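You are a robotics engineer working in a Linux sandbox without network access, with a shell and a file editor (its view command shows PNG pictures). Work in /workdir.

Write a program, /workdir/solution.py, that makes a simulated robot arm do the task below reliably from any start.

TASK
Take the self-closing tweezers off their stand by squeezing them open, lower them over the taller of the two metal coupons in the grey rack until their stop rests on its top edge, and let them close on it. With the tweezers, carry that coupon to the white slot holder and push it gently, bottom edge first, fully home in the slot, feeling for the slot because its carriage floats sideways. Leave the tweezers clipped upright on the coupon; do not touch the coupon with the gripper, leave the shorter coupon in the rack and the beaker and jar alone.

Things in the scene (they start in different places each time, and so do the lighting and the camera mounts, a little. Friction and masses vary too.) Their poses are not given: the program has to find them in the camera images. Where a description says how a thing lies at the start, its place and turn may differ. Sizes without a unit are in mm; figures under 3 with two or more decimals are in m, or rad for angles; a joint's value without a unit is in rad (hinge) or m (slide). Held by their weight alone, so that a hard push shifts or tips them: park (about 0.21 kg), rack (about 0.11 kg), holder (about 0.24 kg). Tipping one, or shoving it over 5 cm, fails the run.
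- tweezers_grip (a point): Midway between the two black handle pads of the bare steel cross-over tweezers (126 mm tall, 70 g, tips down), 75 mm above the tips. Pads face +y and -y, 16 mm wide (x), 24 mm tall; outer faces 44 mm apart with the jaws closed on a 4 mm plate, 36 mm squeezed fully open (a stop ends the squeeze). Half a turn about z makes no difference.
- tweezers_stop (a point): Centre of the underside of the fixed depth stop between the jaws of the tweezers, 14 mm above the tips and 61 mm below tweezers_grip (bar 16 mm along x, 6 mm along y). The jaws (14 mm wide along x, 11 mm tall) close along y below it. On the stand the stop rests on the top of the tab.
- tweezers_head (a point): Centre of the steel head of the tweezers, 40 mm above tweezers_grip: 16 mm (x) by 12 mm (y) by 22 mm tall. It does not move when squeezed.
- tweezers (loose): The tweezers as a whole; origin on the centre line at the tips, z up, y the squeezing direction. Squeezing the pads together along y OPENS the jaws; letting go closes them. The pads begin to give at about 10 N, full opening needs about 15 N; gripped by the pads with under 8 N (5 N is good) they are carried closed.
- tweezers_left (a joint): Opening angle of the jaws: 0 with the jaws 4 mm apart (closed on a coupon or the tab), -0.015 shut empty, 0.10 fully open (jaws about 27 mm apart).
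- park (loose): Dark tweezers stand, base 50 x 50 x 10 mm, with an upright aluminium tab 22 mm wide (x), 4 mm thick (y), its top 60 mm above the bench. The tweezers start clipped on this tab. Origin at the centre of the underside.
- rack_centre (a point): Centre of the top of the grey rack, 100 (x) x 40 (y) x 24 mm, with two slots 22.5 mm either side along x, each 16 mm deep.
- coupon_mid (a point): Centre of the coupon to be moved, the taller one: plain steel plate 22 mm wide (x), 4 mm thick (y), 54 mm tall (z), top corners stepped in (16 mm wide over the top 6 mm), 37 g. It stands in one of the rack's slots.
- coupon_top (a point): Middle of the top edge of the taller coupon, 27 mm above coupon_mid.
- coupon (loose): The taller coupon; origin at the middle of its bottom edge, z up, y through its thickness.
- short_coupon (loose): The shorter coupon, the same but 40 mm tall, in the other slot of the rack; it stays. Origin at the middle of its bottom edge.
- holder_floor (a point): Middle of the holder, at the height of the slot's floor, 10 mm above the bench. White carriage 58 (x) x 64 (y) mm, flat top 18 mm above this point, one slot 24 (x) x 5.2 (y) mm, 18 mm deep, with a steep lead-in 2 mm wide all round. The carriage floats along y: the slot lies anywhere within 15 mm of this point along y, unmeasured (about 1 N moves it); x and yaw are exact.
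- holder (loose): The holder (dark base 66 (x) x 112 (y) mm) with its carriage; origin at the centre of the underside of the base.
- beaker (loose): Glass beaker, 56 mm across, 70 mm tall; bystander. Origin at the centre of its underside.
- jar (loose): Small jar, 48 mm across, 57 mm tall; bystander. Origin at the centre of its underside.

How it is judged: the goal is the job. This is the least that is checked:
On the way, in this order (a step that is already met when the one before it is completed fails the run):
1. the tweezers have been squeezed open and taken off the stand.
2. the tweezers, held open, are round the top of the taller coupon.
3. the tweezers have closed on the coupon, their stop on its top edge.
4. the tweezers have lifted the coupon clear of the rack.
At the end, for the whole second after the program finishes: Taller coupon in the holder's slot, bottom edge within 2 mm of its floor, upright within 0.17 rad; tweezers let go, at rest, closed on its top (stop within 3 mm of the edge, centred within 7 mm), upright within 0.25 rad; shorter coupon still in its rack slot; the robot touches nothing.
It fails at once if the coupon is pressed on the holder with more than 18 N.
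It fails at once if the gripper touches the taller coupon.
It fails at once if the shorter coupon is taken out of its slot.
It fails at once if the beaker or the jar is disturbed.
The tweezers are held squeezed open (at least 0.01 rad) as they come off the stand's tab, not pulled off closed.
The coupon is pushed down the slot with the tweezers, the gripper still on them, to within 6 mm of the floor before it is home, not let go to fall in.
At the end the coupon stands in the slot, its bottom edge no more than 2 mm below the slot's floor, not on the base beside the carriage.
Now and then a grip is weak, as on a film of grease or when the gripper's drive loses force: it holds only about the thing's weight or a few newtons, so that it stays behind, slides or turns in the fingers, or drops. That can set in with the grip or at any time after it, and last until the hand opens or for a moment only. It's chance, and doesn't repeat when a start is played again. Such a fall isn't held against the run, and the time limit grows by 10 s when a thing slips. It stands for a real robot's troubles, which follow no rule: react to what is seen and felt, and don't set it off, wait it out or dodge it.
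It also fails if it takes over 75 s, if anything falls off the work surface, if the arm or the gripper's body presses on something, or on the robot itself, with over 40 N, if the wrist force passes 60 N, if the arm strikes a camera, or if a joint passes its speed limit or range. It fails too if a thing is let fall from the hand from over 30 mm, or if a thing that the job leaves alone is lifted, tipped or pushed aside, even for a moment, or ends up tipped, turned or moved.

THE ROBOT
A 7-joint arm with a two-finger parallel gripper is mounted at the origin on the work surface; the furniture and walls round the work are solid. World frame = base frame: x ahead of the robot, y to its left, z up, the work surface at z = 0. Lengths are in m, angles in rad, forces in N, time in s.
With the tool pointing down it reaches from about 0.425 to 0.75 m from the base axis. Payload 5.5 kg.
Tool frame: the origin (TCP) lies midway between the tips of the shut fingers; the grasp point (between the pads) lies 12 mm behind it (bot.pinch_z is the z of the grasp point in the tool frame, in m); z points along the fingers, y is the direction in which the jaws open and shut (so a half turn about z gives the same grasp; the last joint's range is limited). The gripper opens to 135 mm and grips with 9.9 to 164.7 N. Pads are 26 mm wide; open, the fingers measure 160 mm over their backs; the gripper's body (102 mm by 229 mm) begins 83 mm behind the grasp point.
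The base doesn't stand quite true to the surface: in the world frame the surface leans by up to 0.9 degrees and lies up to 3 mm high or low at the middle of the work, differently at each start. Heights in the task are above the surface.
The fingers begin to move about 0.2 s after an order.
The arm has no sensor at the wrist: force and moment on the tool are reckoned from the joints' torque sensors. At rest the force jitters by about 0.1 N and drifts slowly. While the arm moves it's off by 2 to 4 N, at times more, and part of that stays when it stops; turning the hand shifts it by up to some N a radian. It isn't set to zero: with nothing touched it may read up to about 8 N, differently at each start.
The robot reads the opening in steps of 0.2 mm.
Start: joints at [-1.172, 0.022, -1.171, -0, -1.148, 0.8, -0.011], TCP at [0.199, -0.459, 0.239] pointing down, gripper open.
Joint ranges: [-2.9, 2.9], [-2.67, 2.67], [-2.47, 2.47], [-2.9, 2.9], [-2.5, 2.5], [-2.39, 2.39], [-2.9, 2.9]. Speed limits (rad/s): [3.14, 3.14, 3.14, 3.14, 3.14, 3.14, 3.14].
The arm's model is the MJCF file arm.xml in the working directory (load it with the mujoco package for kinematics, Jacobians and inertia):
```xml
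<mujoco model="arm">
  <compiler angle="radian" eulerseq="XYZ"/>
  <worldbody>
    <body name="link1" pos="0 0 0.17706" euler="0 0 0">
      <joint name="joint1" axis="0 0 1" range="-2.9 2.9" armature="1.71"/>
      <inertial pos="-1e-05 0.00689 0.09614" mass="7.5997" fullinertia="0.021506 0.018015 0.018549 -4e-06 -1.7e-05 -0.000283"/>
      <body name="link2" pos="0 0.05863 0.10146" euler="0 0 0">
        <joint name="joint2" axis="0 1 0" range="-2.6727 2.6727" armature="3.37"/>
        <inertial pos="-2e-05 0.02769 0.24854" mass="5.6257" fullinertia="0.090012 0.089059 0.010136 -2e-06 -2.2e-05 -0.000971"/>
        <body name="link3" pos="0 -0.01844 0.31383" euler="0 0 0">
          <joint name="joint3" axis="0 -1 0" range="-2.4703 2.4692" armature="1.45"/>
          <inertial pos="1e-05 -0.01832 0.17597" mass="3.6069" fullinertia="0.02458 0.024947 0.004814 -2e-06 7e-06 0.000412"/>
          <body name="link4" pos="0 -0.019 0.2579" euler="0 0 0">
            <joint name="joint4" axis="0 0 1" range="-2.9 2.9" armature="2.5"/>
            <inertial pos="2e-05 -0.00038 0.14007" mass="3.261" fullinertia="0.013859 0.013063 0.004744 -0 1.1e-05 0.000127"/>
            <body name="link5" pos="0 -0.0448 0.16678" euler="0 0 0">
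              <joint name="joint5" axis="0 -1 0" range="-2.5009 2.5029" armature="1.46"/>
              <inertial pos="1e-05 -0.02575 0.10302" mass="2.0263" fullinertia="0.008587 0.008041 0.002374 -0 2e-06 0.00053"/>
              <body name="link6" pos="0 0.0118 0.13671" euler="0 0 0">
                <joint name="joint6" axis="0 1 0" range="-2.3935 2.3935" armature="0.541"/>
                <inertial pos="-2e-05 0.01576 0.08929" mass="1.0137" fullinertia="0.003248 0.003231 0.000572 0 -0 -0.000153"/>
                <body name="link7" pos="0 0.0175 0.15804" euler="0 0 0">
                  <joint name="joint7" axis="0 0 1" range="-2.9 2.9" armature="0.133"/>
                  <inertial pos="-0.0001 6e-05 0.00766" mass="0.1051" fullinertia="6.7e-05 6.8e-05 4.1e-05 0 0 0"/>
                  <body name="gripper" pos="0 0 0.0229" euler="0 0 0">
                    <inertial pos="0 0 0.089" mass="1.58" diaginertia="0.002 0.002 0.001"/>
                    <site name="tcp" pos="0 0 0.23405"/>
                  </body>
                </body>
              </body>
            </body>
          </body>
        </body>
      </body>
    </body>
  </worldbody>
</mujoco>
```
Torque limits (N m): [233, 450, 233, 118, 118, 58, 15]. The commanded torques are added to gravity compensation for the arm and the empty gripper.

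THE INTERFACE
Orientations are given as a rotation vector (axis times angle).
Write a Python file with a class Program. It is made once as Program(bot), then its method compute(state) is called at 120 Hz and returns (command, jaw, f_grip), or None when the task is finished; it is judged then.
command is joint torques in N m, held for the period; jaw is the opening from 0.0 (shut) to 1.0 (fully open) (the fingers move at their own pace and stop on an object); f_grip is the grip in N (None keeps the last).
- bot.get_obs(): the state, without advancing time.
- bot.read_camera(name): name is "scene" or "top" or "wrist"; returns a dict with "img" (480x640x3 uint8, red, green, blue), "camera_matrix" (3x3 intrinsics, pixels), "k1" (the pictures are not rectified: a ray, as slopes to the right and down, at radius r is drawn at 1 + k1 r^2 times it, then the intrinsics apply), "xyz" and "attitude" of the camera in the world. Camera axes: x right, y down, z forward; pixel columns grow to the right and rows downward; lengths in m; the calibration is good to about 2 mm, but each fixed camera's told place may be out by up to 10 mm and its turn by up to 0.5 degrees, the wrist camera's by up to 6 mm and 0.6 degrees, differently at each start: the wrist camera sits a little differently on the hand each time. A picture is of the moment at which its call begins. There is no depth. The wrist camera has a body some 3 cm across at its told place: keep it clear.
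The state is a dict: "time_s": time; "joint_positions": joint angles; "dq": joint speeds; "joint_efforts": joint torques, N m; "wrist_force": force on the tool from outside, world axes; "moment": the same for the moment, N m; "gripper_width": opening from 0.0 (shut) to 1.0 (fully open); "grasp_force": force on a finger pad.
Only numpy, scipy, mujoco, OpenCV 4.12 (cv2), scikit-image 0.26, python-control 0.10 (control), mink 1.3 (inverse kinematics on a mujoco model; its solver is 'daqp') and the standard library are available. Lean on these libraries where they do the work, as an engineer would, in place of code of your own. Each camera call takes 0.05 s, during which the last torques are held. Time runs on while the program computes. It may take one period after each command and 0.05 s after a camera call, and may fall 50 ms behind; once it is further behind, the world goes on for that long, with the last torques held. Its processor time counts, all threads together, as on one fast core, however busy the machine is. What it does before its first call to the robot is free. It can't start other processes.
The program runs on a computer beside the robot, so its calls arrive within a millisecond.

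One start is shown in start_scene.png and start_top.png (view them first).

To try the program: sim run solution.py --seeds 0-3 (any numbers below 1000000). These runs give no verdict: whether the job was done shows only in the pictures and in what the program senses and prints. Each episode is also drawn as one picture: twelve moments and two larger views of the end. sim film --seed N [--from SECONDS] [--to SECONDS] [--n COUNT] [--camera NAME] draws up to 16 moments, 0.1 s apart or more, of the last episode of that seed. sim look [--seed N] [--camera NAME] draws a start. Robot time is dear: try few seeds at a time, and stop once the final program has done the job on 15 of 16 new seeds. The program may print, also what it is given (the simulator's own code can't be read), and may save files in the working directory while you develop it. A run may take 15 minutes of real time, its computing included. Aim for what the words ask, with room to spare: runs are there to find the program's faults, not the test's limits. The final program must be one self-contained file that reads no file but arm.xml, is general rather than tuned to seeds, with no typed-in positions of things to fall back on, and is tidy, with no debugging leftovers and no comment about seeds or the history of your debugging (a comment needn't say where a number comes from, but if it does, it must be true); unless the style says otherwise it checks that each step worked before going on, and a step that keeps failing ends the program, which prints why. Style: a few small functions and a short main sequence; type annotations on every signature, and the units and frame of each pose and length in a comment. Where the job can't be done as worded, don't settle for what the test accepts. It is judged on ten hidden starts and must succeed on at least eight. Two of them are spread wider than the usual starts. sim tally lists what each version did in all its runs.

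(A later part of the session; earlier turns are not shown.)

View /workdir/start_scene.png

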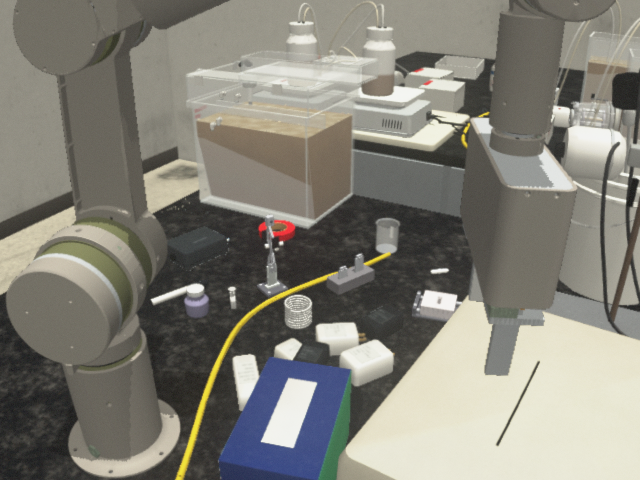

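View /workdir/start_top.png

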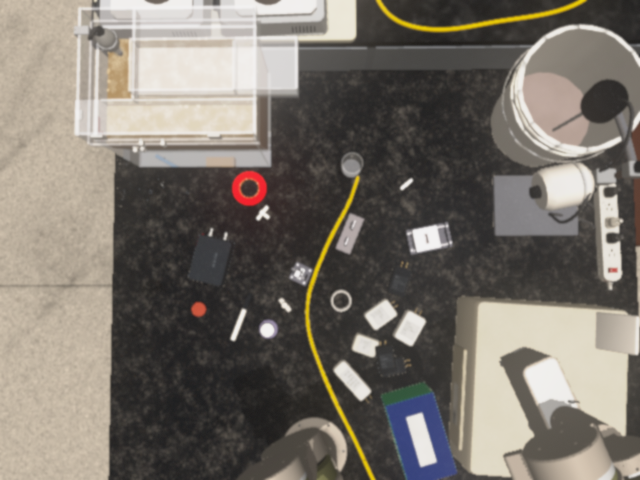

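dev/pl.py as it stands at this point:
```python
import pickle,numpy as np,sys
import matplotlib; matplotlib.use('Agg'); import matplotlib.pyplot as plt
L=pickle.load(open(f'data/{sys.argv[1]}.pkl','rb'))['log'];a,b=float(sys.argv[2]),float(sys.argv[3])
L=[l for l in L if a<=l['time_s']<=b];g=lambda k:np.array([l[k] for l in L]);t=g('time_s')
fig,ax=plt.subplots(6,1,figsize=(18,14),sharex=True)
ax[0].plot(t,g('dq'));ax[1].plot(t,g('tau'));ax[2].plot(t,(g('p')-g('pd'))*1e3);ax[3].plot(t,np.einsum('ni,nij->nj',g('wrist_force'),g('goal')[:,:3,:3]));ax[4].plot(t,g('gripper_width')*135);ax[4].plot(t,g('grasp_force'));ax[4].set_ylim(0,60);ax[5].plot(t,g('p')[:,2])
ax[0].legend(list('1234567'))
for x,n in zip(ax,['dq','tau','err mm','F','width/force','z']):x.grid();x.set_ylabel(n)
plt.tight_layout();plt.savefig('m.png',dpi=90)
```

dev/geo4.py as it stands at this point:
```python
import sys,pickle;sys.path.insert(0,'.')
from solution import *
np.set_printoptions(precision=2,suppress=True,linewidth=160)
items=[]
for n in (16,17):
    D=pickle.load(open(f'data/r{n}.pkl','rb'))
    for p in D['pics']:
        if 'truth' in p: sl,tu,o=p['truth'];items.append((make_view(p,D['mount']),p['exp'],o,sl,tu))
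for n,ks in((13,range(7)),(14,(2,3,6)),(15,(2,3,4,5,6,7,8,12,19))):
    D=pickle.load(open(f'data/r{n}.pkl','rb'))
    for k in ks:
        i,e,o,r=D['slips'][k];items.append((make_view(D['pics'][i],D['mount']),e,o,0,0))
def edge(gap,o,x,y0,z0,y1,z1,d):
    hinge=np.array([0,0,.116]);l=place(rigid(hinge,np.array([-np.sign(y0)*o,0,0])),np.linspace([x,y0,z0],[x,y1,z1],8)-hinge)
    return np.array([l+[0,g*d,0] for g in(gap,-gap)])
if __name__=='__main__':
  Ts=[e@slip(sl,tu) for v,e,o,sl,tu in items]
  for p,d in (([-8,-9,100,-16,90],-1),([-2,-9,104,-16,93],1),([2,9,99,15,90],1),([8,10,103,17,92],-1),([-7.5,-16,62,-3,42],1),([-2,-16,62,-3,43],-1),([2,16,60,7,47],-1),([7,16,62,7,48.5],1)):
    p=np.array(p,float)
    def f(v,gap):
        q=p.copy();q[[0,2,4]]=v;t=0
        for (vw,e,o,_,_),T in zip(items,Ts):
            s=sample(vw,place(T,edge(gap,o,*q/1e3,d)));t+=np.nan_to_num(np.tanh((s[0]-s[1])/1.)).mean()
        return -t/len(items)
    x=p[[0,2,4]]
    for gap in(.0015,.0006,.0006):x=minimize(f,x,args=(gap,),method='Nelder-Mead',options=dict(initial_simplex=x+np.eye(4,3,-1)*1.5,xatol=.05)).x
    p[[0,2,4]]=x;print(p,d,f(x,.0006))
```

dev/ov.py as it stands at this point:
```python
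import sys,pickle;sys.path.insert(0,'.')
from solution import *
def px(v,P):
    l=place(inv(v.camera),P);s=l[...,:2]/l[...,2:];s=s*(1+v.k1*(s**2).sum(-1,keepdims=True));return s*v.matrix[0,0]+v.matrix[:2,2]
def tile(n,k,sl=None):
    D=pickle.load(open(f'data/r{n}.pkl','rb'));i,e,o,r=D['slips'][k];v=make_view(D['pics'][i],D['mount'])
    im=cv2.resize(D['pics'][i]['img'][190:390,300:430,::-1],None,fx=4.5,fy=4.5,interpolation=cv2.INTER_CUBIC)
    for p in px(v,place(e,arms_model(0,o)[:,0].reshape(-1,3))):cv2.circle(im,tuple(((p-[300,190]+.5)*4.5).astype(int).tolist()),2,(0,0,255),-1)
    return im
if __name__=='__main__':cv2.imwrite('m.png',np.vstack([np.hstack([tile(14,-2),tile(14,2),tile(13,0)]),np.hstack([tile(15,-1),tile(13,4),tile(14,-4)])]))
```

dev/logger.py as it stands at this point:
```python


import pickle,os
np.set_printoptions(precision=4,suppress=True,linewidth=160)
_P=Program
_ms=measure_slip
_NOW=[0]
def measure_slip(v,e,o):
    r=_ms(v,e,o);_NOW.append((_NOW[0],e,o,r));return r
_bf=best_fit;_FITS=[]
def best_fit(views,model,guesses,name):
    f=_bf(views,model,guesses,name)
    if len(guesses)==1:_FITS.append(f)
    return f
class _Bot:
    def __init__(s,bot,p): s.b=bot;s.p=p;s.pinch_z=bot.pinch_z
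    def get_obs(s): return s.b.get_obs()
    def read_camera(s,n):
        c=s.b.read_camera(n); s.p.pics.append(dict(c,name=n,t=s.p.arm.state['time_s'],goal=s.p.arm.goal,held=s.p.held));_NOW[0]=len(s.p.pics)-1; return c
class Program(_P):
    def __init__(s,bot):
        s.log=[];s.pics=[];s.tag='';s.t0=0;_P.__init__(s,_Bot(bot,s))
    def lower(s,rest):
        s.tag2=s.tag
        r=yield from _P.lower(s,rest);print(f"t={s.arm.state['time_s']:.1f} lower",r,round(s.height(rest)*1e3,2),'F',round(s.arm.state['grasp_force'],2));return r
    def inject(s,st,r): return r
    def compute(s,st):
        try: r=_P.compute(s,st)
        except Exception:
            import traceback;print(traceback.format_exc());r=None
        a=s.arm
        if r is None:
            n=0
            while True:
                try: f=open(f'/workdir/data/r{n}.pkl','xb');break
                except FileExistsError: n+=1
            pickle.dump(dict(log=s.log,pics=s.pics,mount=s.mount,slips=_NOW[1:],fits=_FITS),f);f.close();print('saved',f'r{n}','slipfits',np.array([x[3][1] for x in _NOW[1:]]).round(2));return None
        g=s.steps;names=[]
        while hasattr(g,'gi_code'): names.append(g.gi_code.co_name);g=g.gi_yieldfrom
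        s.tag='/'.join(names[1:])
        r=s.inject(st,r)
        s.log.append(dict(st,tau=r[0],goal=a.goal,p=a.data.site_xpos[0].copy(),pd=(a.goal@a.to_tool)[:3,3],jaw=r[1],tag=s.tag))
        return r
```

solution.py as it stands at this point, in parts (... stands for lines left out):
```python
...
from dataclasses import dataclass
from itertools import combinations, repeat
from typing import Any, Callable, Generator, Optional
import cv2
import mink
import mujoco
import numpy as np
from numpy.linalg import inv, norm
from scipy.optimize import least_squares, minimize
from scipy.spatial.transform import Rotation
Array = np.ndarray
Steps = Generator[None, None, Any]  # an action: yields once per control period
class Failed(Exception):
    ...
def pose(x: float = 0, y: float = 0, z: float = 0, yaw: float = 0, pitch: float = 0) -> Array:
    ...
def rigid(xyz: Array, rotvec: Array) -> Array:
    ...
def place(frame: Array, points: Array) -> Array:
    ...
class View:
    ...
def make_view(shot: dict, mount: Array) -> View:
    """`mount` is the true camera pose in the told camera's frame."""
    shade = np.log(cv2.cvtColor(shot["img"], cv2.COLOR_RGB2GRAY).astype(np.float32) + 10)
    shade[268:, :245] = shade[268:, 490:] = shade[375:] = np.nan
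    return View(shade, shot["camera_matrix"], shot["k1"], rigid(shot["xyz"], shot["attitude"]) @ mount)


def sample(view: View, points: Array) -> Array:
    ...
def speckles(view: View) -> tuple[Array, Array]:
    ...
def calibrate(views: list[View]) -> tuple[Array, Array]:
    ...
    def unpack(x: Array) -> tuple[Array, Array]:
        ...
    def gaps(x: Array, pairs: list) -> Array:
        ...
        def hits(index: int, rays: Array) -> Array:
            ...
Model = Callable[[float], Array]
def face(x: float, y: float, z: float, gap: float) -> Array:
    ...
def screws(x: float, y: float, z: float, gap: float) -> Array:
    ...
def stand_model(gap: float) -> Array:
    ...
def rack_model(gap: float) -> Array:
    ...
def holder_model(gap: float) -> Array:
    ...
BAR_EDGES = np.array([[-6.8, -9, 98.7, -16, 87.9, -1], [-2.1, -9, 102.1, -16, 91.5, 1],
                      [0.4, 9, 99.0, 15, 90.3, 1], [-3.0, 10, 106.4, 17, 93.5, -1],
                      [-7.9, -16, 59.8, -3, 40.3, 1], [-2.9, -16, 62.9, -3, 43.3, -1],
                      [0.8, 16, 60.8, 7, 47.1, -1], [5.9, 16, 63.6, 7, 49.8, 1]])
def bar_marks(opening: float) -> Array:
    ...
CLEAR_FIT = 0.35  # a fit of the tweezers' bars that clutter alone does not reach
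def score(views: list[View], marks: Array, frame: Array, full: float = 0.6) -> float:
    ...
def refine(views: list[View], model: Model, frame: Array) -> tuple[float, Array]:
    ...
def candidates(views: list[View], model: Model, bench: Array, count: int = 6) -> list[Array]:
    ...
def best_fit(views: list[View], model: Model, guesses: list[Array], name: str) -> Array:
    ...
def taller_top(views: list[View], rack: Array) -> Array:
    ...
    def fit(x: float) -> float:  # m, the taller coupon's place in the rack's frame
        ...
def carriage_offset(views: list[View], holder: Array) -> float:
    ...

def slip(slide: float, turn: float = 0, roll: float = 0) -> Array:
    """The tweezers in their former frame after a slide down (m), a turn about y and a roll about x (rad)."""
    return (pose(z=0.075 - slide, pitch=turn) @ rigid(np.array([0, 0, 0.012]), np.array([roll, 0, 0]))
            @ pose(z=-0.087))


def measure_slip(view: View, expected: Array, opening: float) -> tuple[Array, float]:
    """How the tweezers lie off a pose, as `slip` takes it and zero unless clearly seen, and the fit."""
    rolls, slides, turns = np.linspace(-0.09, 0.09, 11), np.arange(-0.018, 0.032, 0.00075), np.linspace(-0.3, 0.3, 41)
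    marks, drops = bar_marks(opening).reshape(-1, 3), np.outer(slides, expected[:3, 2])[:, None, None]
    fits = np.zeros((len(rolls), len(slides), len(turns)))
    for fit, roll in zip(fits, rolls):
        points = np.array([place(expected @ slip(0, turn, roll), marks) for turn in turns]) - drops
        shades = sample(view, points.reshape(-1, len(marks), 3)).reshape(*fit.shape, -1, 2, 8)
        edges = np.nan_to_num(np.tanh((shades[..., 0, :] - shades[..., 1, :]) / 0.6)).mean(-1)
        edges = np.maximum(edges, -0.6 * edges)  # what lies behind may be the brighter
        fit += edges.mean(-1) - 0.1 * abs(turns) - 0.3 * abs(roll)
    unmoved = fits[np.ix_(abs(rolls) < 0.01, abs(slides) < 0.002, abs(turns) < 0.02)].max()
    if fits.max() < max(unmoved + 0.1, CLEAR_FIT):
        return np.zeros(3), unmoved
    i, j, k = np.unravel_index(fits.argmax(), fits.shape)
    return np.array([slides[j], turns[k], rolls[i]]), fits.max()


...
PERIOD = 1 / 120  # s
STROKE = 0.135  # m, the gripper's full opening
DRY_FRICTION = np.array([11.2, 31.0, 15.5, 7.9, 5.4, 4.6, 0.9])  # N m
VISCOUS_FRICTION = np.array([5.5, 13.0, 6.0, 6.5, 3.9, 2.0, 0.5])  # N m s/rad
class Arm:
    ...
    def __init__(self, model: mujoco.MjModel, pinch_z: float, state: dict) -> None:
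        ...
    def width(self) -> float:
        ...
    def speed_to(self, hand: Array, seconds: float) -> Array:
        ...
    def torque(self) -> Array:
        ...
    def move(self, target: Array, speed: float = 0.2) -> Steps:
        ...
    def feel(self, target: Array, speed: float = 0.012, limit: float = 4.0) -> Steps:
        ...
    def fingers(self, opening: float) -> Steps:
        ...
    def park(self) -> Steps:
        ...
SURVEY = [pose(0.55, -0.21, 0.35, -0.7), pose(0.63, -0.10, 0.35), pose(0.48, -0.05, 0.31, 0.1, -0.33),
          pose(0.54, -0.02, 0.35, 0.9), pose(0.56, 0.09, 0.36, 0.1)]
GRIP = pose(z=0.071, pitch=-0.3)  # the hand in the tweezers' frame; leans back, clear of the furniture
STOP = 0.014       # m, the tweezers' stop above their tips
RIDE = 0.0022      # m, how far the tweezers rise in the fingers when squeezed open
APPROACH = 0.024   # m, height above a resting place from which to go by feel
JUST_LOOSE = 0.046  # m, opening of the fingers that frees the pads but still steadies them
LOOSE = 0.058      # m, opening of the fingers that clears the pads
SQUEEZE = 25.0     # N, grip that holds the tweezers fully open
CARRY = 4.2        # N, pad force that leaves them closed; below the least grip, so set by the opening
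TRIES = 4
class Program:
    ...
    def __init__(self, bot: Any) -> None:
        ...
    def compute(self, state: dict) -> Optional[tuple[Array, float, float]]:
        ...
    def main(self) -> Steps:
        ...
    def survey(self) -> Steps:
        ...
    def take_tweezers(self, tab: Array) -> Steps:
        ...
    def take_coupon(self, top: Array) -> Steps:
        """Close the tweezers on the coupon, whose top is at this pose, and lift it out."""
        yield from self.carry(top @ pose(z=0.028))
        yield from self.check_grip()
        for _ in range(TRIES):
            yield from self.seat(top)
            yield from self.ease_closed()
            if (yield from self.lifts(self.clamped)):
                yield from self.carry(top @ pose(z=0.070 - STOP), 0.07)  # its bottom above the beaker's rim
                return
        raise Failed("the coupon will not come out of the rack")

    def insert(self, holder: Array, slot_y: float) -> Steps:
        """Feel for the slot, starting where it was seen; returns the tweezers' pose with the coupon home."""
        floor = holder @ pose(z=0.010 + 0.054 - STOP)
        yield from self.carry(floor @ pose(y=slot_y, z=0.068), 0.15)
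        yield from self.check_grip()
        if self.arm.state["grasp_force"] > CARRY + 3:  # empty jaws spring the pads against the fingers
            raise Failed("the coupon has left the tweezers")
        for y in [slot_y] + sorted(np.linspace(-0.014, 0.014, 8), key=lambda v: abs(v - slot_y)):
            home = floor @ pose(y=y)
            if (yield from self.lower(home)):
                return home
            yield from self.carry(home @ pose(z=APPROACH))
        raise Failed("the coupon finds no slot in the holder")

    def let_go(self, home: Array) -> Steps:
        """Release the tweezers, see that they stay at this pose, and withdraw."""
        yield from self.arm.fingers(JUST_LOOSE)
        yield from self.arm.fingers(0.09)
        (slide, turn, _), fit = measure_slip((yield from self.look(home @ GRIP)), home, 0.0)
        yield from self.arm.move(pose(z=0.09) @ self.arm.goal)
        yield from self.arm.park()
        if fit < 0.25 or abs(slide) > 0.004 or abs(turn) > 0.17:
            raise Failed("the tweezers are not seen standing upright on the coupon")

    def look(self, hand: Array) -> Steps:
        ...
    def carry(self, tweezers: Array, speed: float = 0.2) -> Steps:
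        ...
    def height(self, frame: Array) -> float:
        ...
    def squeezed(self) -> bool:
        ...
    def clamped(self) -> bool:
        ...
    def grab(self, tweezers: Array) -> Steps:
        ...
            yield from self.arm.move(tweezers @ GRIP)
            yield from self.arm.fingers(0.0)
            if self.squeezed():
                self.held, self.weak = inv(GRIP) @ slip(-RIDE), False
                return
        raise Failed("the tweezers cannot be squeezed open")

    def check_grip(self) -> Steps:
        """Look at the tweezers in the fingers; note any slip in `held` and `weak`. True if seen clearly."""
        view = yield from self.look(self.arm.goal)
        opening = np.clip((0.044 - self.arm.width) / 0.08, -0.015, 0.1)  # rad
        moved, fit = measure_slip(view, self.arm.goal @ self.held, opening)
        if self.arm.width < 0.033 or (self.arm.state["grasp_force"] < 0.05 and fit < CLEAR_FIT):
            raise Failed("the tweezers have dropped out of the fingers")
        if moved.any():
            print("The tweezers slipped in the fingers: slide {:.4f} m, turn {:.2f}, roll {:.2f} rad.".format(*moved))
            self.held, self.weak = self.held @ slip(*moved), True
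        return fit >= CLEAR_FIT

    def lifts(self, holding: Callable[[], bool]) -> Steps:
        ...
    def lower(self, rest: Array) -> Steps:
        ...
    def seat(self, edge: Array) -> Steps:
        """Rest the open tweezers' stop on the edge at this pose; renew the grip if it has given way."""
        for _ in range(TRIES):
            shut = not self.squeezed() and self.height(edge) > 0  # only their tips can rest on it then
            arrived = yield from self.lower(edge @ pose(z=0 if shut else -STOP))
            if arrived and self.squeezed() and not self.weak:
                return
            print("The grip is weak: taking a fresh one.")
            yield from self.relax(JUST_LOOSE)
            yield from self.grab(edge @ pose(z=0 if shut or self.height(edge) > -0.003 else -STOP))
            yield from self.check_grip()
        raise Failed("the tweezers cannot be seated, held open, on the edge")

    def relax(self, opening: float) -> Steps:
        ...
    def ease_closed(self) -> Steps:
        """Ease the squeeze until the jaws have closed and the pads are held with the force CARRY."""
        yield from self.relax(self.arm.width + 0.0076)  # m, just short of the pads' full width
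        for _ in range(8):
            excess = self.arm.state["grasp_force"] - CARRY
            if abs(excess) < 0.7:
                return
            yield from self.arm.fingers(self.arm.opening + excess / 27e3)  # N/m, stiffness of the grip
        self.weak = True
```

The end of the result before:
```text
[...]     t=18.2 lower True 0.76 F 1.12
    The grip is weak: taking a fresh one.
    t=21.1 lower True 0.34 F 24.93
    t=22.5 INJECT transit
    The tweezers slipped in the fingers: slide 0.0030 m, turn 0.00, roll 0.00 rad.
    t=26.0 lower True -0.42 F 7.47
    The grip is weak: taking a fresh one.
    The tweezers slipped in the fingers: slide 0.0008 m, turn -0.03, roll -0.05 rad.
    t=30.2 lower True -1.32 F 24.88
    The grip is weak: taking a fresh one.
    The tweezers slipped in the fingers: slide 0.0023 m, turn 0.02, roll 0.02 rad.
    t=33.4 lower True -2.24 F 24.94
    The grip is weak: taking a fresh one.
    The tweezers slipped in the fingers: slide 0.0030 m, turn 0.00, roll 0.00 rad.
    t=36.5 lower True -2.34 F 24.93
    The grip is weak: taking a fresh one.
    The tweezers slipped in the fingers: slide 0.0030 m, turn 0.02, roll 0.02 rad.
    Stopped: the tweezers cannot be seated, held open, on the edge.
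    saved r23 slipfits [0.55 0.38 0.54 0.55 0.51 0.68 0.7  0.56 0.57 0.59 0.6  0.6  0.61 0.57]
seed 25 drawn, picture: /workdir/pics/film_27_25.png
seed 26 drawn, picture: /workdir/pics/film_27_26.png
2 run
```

```bash
cd /workdir; python - <<'E'
s=open('solution.py').read()
s=s.replace('''> -0.003 else -STOP))
            yield from self.check_grip()
''','''> -0.003 else -STOP))
            yield from self.check_grip()
            self.weak = abs((GRIP @ self.held)[2, 1]) > 0.03  # rad; a fresh grip will do unless it is rolled
''')
s=s.replace("for _ in range(8):\n            excess","for _ in range(10):\n            excess")
open('solution.py','w').write(s)
E
cat solution.py dev/logger.py dev/faultA.py > dev/fa.py; sim run dev/fa.py --seeds 25-26
```

```text
seed 25: ran (50.69 s, 3.66 s of it while the program computed)
  peaks (forces smoothed over 0.04 s; joint_speed as a share of its limit): {'wrist_N': 5.64, 'joint_speed': 0.61}
  printed:
    t=14.6 INJECT nosqueeze
    t=16.4 INJECT lift
    t=18.1 lower True 1.84 F 1.63
    The grip is weak: taking a fresh one.
    t=20.9 lower True -0.25 F 24.93
    t=22.2 INJECT transit
    t=25.8 lower True 1.97 F 7.44
    The grip is weak: taking a fresh one.
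    The tweezers slipped in the fingers: slide 0.0008 m, turn -0.02, roll -0.04 rad.
    t=30.0 lower True -1.42 F 24.95
    The grip is weak: taking a fresh one.
    t=33.0 lower True 0.24 F 24.92
    t=33.9 INJECT behind
    The tweezers slipped in the fingers: slide 0.0068 m, turn 0.04, roll 0.00 rad.
    The tweezers slipped in the fingers: slide -0.0045 m, turn 0.02, roll 0.00 rad.
    t=35.5 lower True -1.49 F 0.0
    The grip is weak: taking a fresh one.
    t=38.5 lower True -0.15 F 24.95
    The tweezers slipped in the fingers: slide 0.0008 m, turn 0.09, roll -0.02 rad.
    t=42.0 lower True 0.27 F 4.31
    The grip is weak: taking a fresh one.
    Stopped: the tweezers cannot be squeezed open.
    saved r24 slipfits [0.78 0.77 0.69 0.7  0.69 0.44 0.55 0.57 0.6  0.6  0.55 0.56 0.62 0.52 0.6  0.56 0.5 ]
seed 26: ran (63.49 s, 5.97 s of it while the program computed)
  peaks (forces smoothed over 0.04 s; joint_speed as a share of its limit): {'wrist_N': 7.41, 'joint_speed': 0.54}
  printed:
    t=13.8 INJECT nosqueeze
    t=15.6 INJECT lift
    The tweezers slipped in the fingers: slide -0.0067 m, turn 0.02, roll 0.00 rad.
    t=17.9 lower True 0.76 F 1.12
    The grip is weak: taking a fresh one.
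    t=20.9 lower True 0.34 F 24.93
    t=22.1 INJECT transit
    The tweezers slipped in the fingers: slide 0.0030 m, turn 0.00, roll 0.00 rad.
    t=25.6 lower True -0.42 F 7.46
    The grip is weak: taking a fresh one.
    The tweezers slipped in the fingers: slide 0.0008 m, turn -0.03, roll -0.05 rad.
    t=29.9 lower True -1.42 F 24.88
    The grip is weak: taking a fresh one.
    t=33.1 lower True 0.05 F 24.93
    t=34.0 INJECT behind
    The tweezers slipped in the fingers: slide 0.0083 m, turn 0.02, roll 0.00 rad.
    The tweezers slipped in the fingers: slide -0.0022 m, turn 0.00, roll 0.02 rad.
    t=35.6 lower True -3.74 F 0.0
    The grip is weak: taking a fresh one.
    The tweezers slipped in the fingers: slide 0.0030 m, turn 0.03, roll 0.00 rad.
    t=38.6 lower True -3.13 F 24.97
    The tweezers slipped in the fingers: slide 0.0203 m, turn 0.04, roll 0.00 rad.
    t=45.4 lower False 15.44 F 2.82
    t=47.4 lower False 15.14 F 2.85
    t=49.4 lower False 16.33 F 2.83
    t=51.4 lower False 16.73 F 2.83
    t=53.5 lower False 16.53 F 2.84
    t=55.6 lower False 16.73 F 2.83
    t=57.6 lower False 16.33 F 2.87
    t=59.6 lower False 16.63 F 2.85
    t=61.7 lower False 16.53 F 2.85
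    Stopped: the coupon finds no slot in the holder.
    saved r25 slipfits [0.55 0.38 0.54 0.54 0.51 0.69 0.69 0.56 0.58 0.56 0.57 0.58 0.63 0.57 0.5  0.62 0.47 0.51 0.51 0.52 0.52 0.49 0.51 0.51 0.5  0.49 0.51 0.57 0.56 0.58 0.57
     0.59 0.58 0.61 0.61]
seed 25 drawn, picture: /workdir/pics/film_29_25.png
seed 26 drawn, picture: /workdir/pics/film_29_26.png
2 run
```

```bash
cd /workdir; python dev/pl.py r24 33 51; python - <<'E'
import pickle,cv2,numpy as np
R=[]
for n,ids in((24,range(-8,0)),(25,range(17,25))):
    P=pickle.load(open(f'data/r{n}.pkl','rb'))['pics'];R.append(np.hstack([cv2.putText(cv2.resize(P[i]['img'][90:390,290:430,::-1],None,fx=1.7,fy=1.7,interpolation=cv2.INTER_CUBIC),f"{P[i]['t']:.1f}",(5,500),0,.7,(0,255,0),2) for i in ids]))
cv2.imwrite('m2.png',np.vstack(R))
E
sim film --seed 26 --from 39 --to 46 --n 12 --camera scene
```

View /workdir/m.png

View /workdir/m2.png

```text
picture: /workdir/pics/part_1_26.png
```

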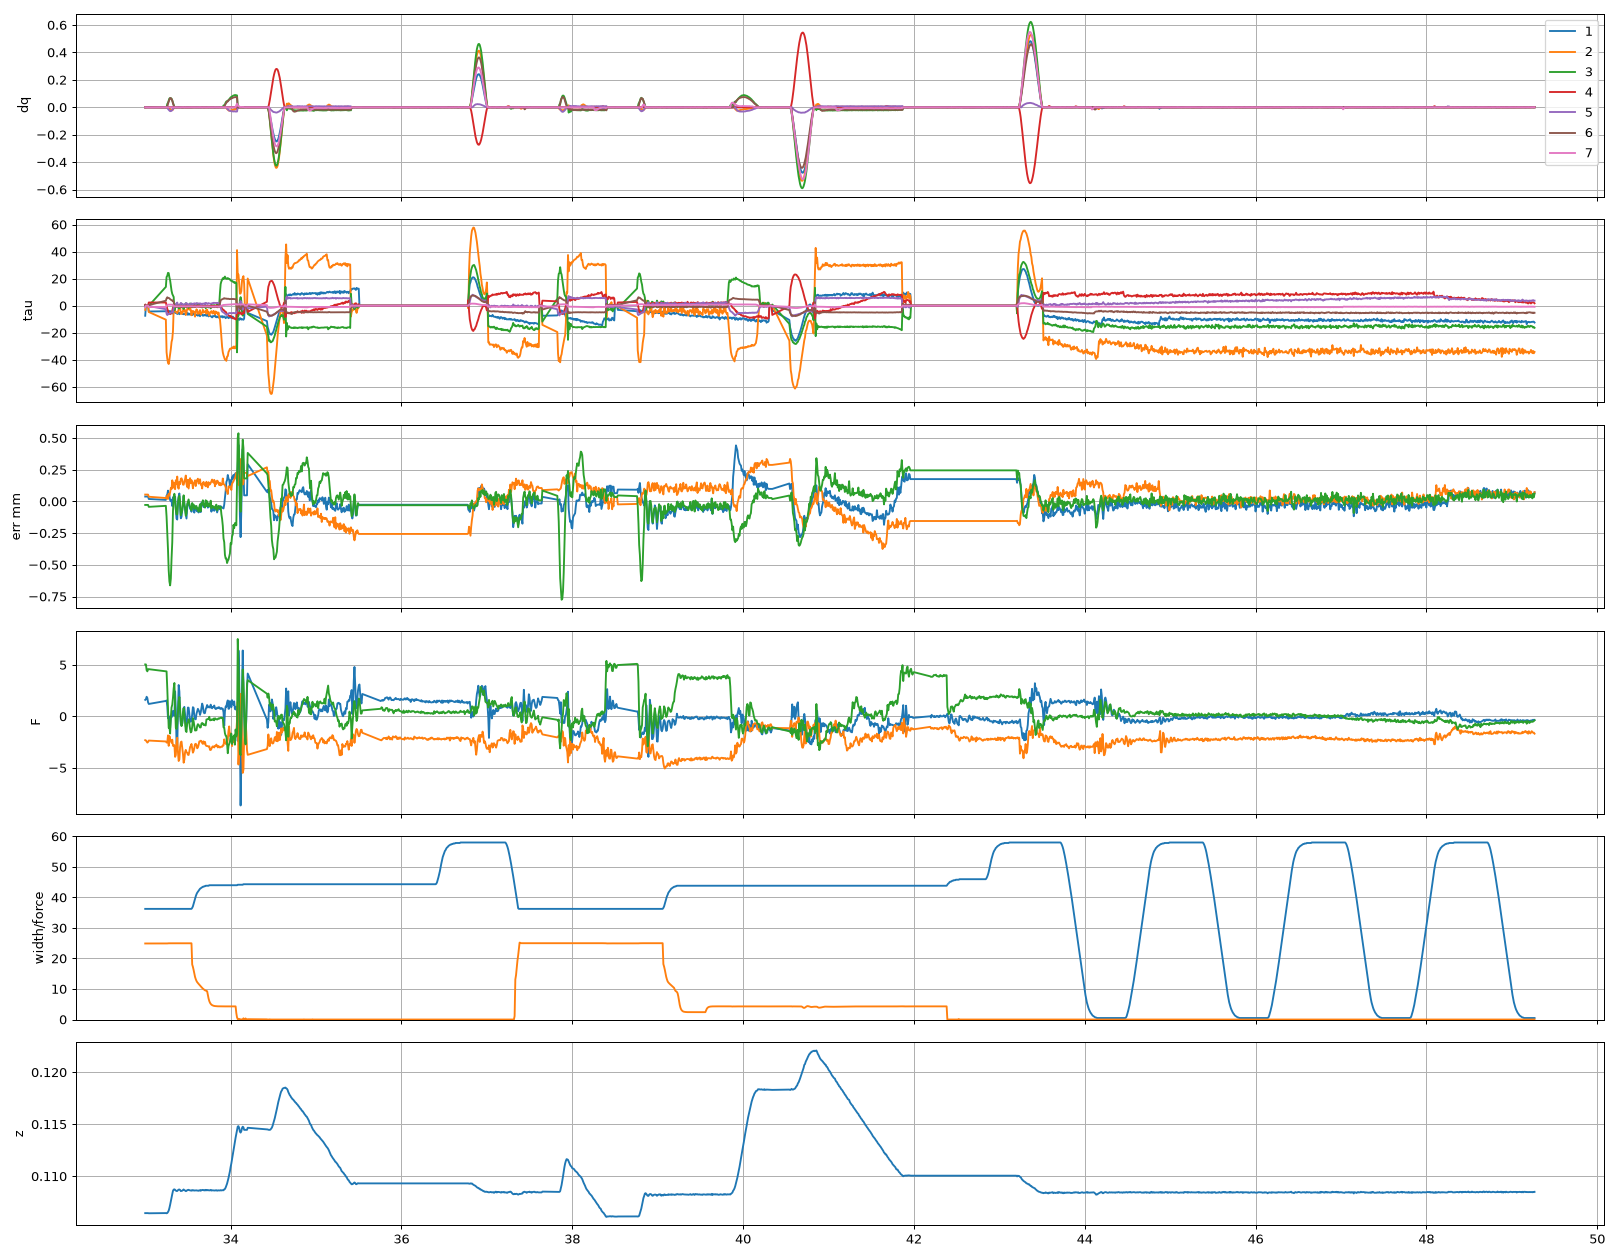

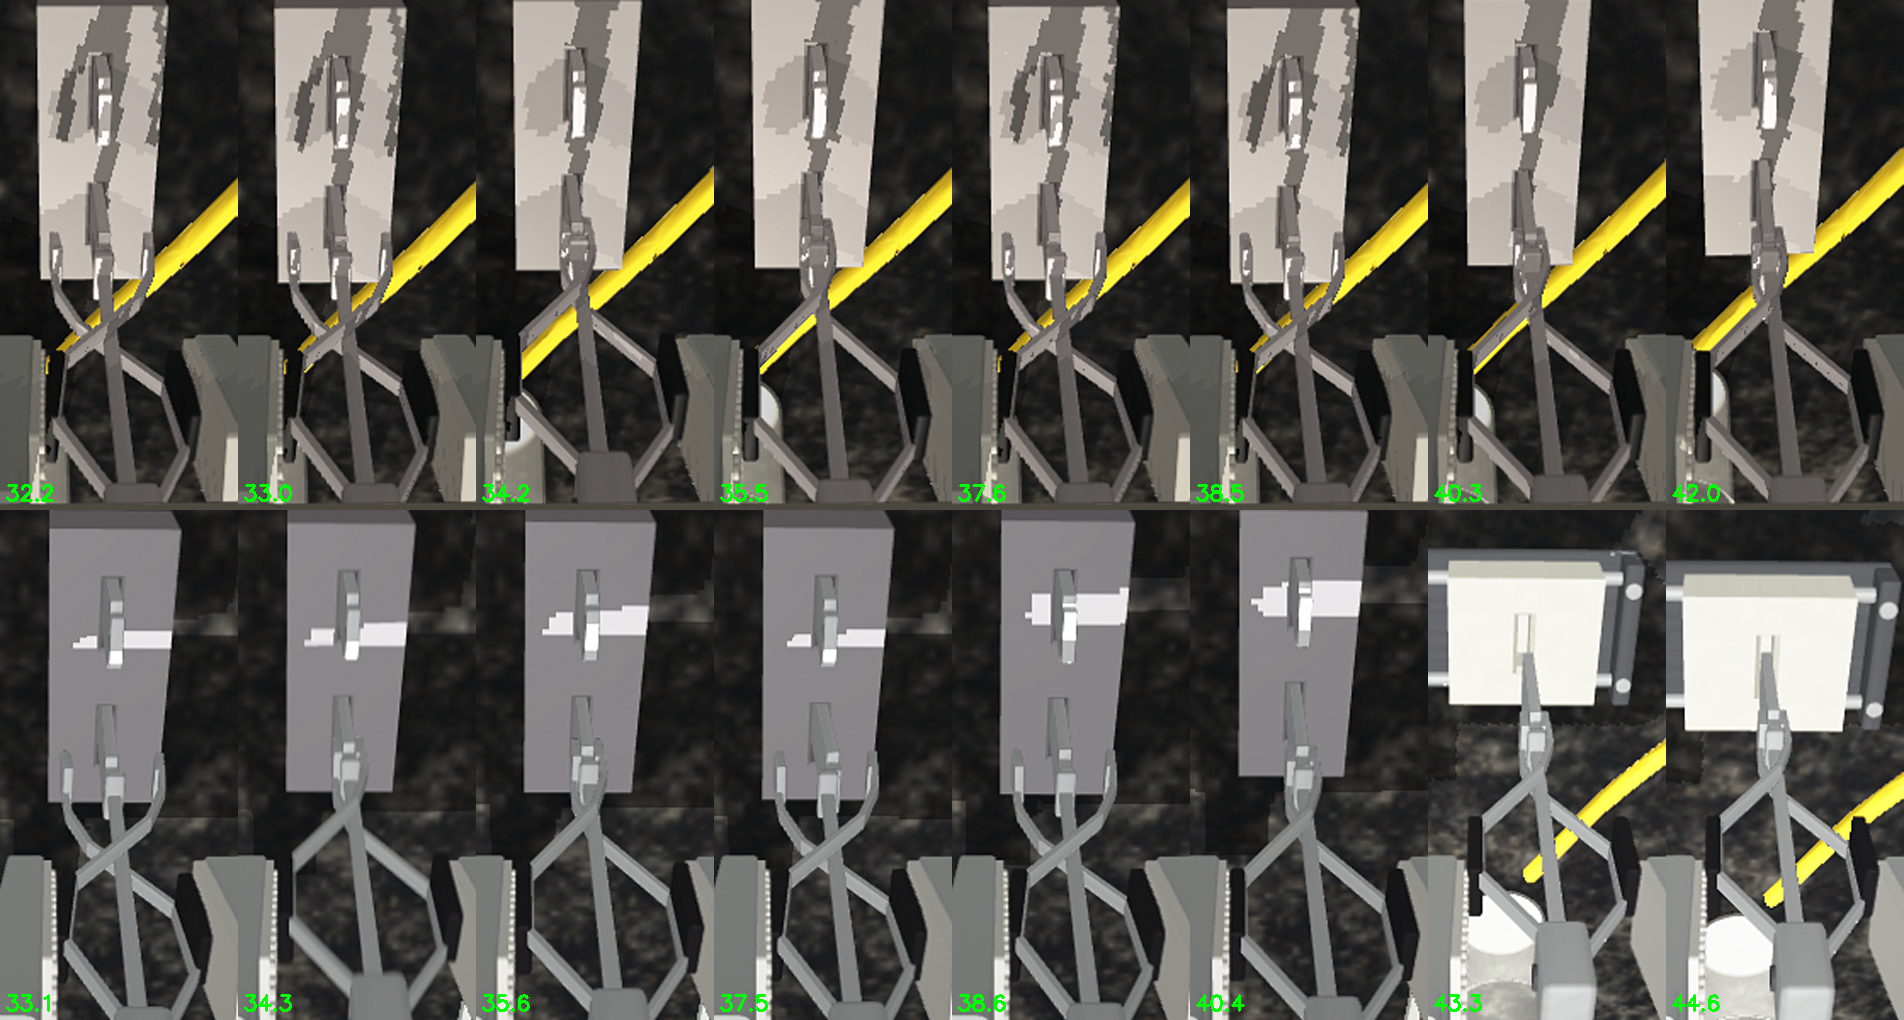

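```bash
cd /workdir; python - <<'E'
s=open('solution.py').read()
s=s.replace('''np.log(cv2.cvtColor(shot["img"], cv2.COLOR_RGB2GRAY).astype(np.float32) + 10)''','''np.log(shot["img"].min(2).astype(np.float32) + 10)  # coloured clutter comes out dark''')
s=s.replace("def measure_slip(view: View, expected: Array, opening: float)","def measure_slip(view: View, expected: Array, opening: float, max_turn: float)")
s=s.replace('''    rolls, slides, turns = np.linspace(-0.09, 0.09, 11), np.arange(-0.018, 0.032, 0.00075), np.linspace(-0.3, 0.3, 41)
''','''    rolls, slides = np.linspace(-0.09, 0.09, 11), np.arange(-0.018, 0.032, 0.00075)  # rad, m
    turns = np.arange(-max_turn, max_turn + 0.001, 0.015)  # rad
''')
s=s.replace("home @ GRIP)), home, 0.0)","home @ GRIP)), home, 0.0, 0.3)")
a=s.index("    def check_grip");b=s.index("    def relax")
s=s[:a]+'''    def see_slip(self, hand: Array, max_turn: float) -> Steps:
        """Look at the held tweezers from a hand pose; returns what `measure_slip` does."""
        view = yield from self.look(hand)
        opening = np.clip((0.044 - self.arm.width) / 0.08, -0.015, 0.1)  # rad
        return measure_slip(view, hand @ self.held, opening, max_turn)

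    def check_grip(self, in_air: bool = False) -> Steps:
        """Note any slip of the tweezers in `held` and `weak`; True if they were seen clearly."""
        moved, fit = yield from self.see_slip(self.arm.goal, 0.3 if in_air else 0.015)
        if moved.any() and in_air:  # make sure against another background
            moved, fit = yield from self.see_slip(self.arm.goal @ pose(y=0.012), 0.3)
        if self.arm.width < 0.033 or (self.arm.state["grasp_force"] < 0.05 and fit < CLEAR_FIT):
            raise Failed("the tweezers have dropped out of the fingers")
        if moved.any():
            print("The tweezers slipped: slide {:.4f} m, turn {:.2f} rad, roll {:.2f} rad.".format(*moved))
            self.held, self.weak = self.held @ slip(*moved), True
        return fit >= CLEAR_FIT

    def lifts(self, holding: Callable[[], bool]) -> Steps:
        """Rise 10 mm, stopping at once if `holding` fails; True if the tweezers came along."""
        for _ in self.arm.move(pose(z=0.010) @ self.arm.goal, 0.025):
            if not holding():
                break
            yield
        yield from self.check_grip()
        self.weak |= not holding()
        return not self.weak

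    def lower(self, rest: Array) -> Steps:
        """Lower the tweezers gently until they rest at a pose; False if something stops them higher."""
        yield from self.carry(rest @ pose(z=np.clip(self.height(rest) + 0.003, 0.003, APPROACH)), 0.08)
        felt = yield from self.arm.feel(rest @ pose(z=-0.006) @ inv(self.held))
        self.weak |= not felt  # in a weak grip they slide up instead of being felt
        if not felt or abs(self.height(rest)) > 0.0015:
            seen = yield from self.check_grip()
            if seen and not felt and self.height(rest) < -0.0045:
                raise Failed("the tweezers met nothing where they should have come to rest")
        return self.height(rest) < 0.003

    def seat(self, edge: Array) -> Steps:
        """Rest the open tweezers' stop on the edge at this pose; renew the grip if it has given way."""
        for _ in range(TRIES):
            shut = not self.squeezed() and self.height(edge) > 0  # only their tips can rest on it then
            rest = edge @ pose(z=0 if shut else -STOP)
            arrived = (yield from self.lower(rest)) or (yield from self.lower(rest))
            if arrived and self.squeezed() and not self.weak:
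                return
            print("The grip is weak: taking a fresh one.")
            yield from self.relax(JUST_LOOSE)
            yield from self.grab(edge if self.height(edge) > -0.003 else rest)
            yield from self.check_grip()
            self.weak = abs((GRIP @ self.held)[2, 1]) > 0.03  # rad; a fresh grip will do unless it is rolled
        raise Failed("the tweezers cannot be seated, held open, on the edge")

'''+s[b:]
s=s.replace('''pose(z=0.028))
        yield from self.check_grip()''','''pose(z=0.028))
        yield from self.check_grip(in_air=True)''').replace('''0.15)
        yield from self.check_grip()''','''0.15)
        yield from self.check_grip(in_air=True)''')
a=s.index("        for y in [slot_y]");b=s.index("            if (yield from self.lower(home))")
s=s[:a]+'''        spots = [(x, slot_y + y) for x in (0, -0.0035, 0.0035) for y in np.arange(-8, 9) * 0.004]  # m, holder frame
        spots = sorted((s for s in spots if abs(s[1]) < 0.019), key=lambda s: np.hypot(s[0], s[1] - slot_y))
        for x, y in spots[:1] + spots:
            home = floor @ pose(x, y)
'''+s[b:]
open('solution.py','w').write(s)
s=open('dev/logger.py').read().replace("def measure_slip(v,e,o):\n    r=_ms(v,e,o)","def measure_slip(v,e,o,m):\n    r=_ms(v,e,o,m)");open('dev/logger.py','w').write(s)
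E
cat > dev/ev3.py <<'E'
import sys,time;sys.path.insert(0,'dev')
from geo4 import *
from multiprocessing import Pool
def a(k):
    v,e,o,sl,tu=items[k];r0,f=measure_slip(v,e@slip(sl,tu),o,.3);r,g=measure_slip(v,e,o,.3)
    if r0.any() or abs(r[0]-sl)>.0025 or abs(r[1]-tu)>.04:print(k,np.array([sl*1e3,tu]),r*[1e3,1,1],'false',r0*[1e3,1,1],round(f,2))
def b(n):
    D=pickle.load(open(f'data/r{n}.pkl','rb'));out=[]
    for i,e,o,r in D['slips']:
        m,f=measure_slip(make_view(D['pics'][i],D['mount']),e,o,.3)
        if m.any():out.append(f"  {n} {i} t={D['pics'][i]['t']:.1f} {m*[1e3,1,1]} {f:.2f}")
    return '\n'.join(out)
with Pool(4) as P:P.map(a,range(len(items)));print(*P.map(b,[13,15,18,19,20,21,24,25]),sep='\n')
E
OMP_NUM_THREADS=1 python -u dev/ev3.py
cat > dev/det.py <<'E'
import sys,pickle;sys.path.insert(0,'.')
from solution import *
from multiprocessing import Pool
np.set_printoptions(precision=2,suppress=True,linewidth=160)
def one(n):
    D=pickle.load(open(f'data/r{n}.pkl','rb'));V=[make_view(p,np.eye(4)) for p in D['pics'][:7 if n>12 else 6]]
    mount,bench=calibrate(V[:5]);o=f'{n} dmount {(mount-(D["mount"] if n>12 else D["found"]["mount"]))[:3,3]*1e3}'
    for v in V:v.camera=v.camera@mount
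    for m in(holder_model,rack_model,stand_model):
        R=[refine(V[:5],m,c) for c in candidates(V[:5],m,bench)];k=np.argmax([r[0] for r in R]);T=R[k][1]
        o+=f' | #{k} {R[k][0]:.2f}/'+'%.2f'%max([r[0] for r in R if norm((r[1]-T)[:3,3])>.003]+[0])
        if m is rack_model:
            f=[score(V,np.vstack([face(.016,.004,.062,.001)+[x,0,0],face(.016,.004,.048,.001)-[x,0,0]]),T,.15) for x in(-.0225,.0225)];o+=f' tall {max(f):.2f}/{min(f):.2f}'
    return o
with Pool(4) as P:print(*P.map(one,eval(sys.argv[1])),sep='\n')
E
OMP_NUM_THREADS=1 python dev/det.py "list(range(1,18))+[19,21,23]"
```

```text
20 [-5.52  0.19] [-2.25  0.08  0.04] false [0. 0. 0.] 0.29
21 [-5.52  0.19] [0. 0. 0.] false [0. 0. 0.] 0.29
23 [6.2  0.18] [6.   0.14 0.02] false [0. 0. 0.] 0.48
30 [-4.17 -0.  ] [0. 0. 0.] false [0. 0. 0.] 0.3
31 [-4.17 -0.  ] [0. 0. 0.] false [0. 0. 0.] 0.2
32 [-7.48 -0.1 ] [0. 0. 0.] false [0. 0. 0.] 0.33
26 [-7.82 -0.16] [0. 0. 0.] false [0. 0. 0.] 0.36
33 [-7.48 -0.1 ] [0. 0. 0.] false [0. 0. 0.] 0.17
27 [-7.82 -0.16] [0. 0. 0.] false [0. 0. 0.] 0.22
28 [-6.7   0.09] [0. 0. 0.] false [0. 0. 0.] 0.31
29 [-6.7   0.09] [0. 0. 0.] false [0. 0. 0.] 0.23
54 [-2.55 -0.  ] [-0.75 -0.06 -0.05] false [ 2.25 -0.07 -0.05] 0.53
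55 [-2.55 -0.  ] [0. 0. 0.] false [0. 0. 0.] 0.62
81 [0. 0.] [0.75 0.02 0.05] false [0.75 0.02 0.05] 0.55

  15 7 t=15.1 [5.25 0.11 0.  ] 0.52
  18 8 t=18.0 [-6.  0.  0.] 0.55
  18 11 t=22.1 [3. 0. 0.] 0.70
  18 13 t=27.5 [0.75 0.02 0.05] 0.55
  19 10 t=25.2 [ 8.25 -0.09  0.  ] 0.58
  20 8 t=18.3 [-6.  0.  0.] 0.55
  20 12 t=23.1 [3. 0. 0.] 0.70
  20 14 t=27.1 [0.75 0.   0.07] 0.63
  20 18 t=33.5 [6. 0. 0.] 0.71
  20 19 t=34.7 [-6.  0.  0.] 0.68
  21 14 t=25.8 [0.   0.02 0.05] 0.64
  24 14 t=27.8 [ 1.5  -0.03 -0.04] 0.60
  24 18 t=34.2 [6.75 0.06 0.  ] 0.65
  24 19 t=35.5 [-4.5   0.02  0.  ] 0.64
  24 22 t=40.3 [0.75 0.08 0.  ] 0.60
  25 8 t=17.9 [-6.75  0.02  0.  ] 0.39
  25 12 t=23.2 [3. 0. 0.] 0.69
  25 14 t=27.6 [ 0.75 -0.03 -0.05] 0.57
  25 18 t=34.3 [8.25 0.02 0.  ] 0.58
  25 19 t=35.6 [-2.25  0.    0.02] 0.64
  25 20 t=37.5 [3.   0.03 0.  ] 0.57
  25 23 t=43.3 [20.25  0.05  0.  ] 0.56
1 dmount [ 0.05 -0.05  0.01] | #0 0.54/0.16 | #0 0.85/0.36 tall 0.41/-0.10 | #0 0.40/0.07
2 dmount [0.   0.06 0.02] | #0 0.43/0.17 | #0 0.61/0.20 tall 0.47/-0.10 | #0 0.38/0.08
3 dmount [-0.    0.01 -0.01] | #0 0.53/0.16 | #0 0.85/0.27 tall 0.50/0.19 | #0 0.53/0.07
4 dmount [-0.05 -0.08  0.03] | #0 0.50/0.18 | #0 0.79/0.20 tall 0.57/0.03 | #0 0.45/0.07
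5 dmount [-0.05  0.13  0.01] | #0 0.39/0.15 | #0 0.76/0.14 tall 0.32/0.01 | #0 0.45/0.07
6 dmount [ 0.02 -0.04  0.03] | #0 0.66/0.17 | #0 0.86/0.27 tall 0.37/-0.23 | #0 0.48/0.08
7 dmount [0.06 0.2  0.05] | #0 0.52/0.14 | #0 0.84/0.30 tall 0.43/-0.21 | #0 0.44/0.07
8 dmount [-0.03  0.01  0.  ] | #0 0.53/0.16 | #0 0.84/0.34 tall 0.54/-0.15 | #0 0.47/0.07
9 dmount [ 0.01 -0.05  0.03] | #0 0.45/0.15 | #0 0.81/0.25 tall 0.41/0.21 | #0 0.42/0.06
10 dmount [-0.06  0.   -0.01] | #0 0.49/0.13 | #0 0.81/0.18 tall 0.39/-0.05 | #0 0.44/0.06
11 dmount [ 0.02 -0.19 -0.07] | #0 0.46/0.17 | #0 0.80/0.30 tall 0.52/-0.15 | #0 0.46/0.08
12 dmount [ 0.03  0.09 -0.  ] | #0 0.38/0.15 | #0 0.68/0.26 tall 0.59/-0.15 | #0 0.39/0.06
13 dmount [ 0.01  0.15 -0.04] | #0 0.42/0.13 | #0 0.84/0.40 tall 0.49/-0.02 | #0 0.45/0.08
14 dmount [0.02 0.06 0.03] | #0 0.56/0.14 | #0 0.51/0.15 tall 0.62/-0.03 | #0 0.46/0.05
15 dmount [-0.01  0.    0.04] | #0 0.49/0.14 | #0 0.85/0.26 tall 0.55/-0.23 | #0 0.41/0.08
16 dmount [ 0.01  0.14 -0.01] | #0 0.53/0.13 | #0 0.85/0.16 tall 0.51/-0.03 | #0 0.48/0.07
17 dmount [ 0.04 -0.01  0.01] | #0 0.52/0.10 | #0 0.78/0.21 tall 0.72/0.05 | #0 0.43/0.08
19 dmount [-0.02  0.03 -0.02] | #0 0.48/0.17 | #0 0.82/0.28 tall 0.40/0.08 | #0 0.40/0.07
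21 dmount [-0.02 -0.01  0.06] | #0 0.60/0.19 | #3 0.89/0.19 tall 0.62/0.15 | #0 0.55/0.07
23 dmount [-0.01 -0.04  0.03] | #0 0.51/0.12 | #0 0.81/0.30 tall 0.66/0.02 | #0 0.42/0.08
```

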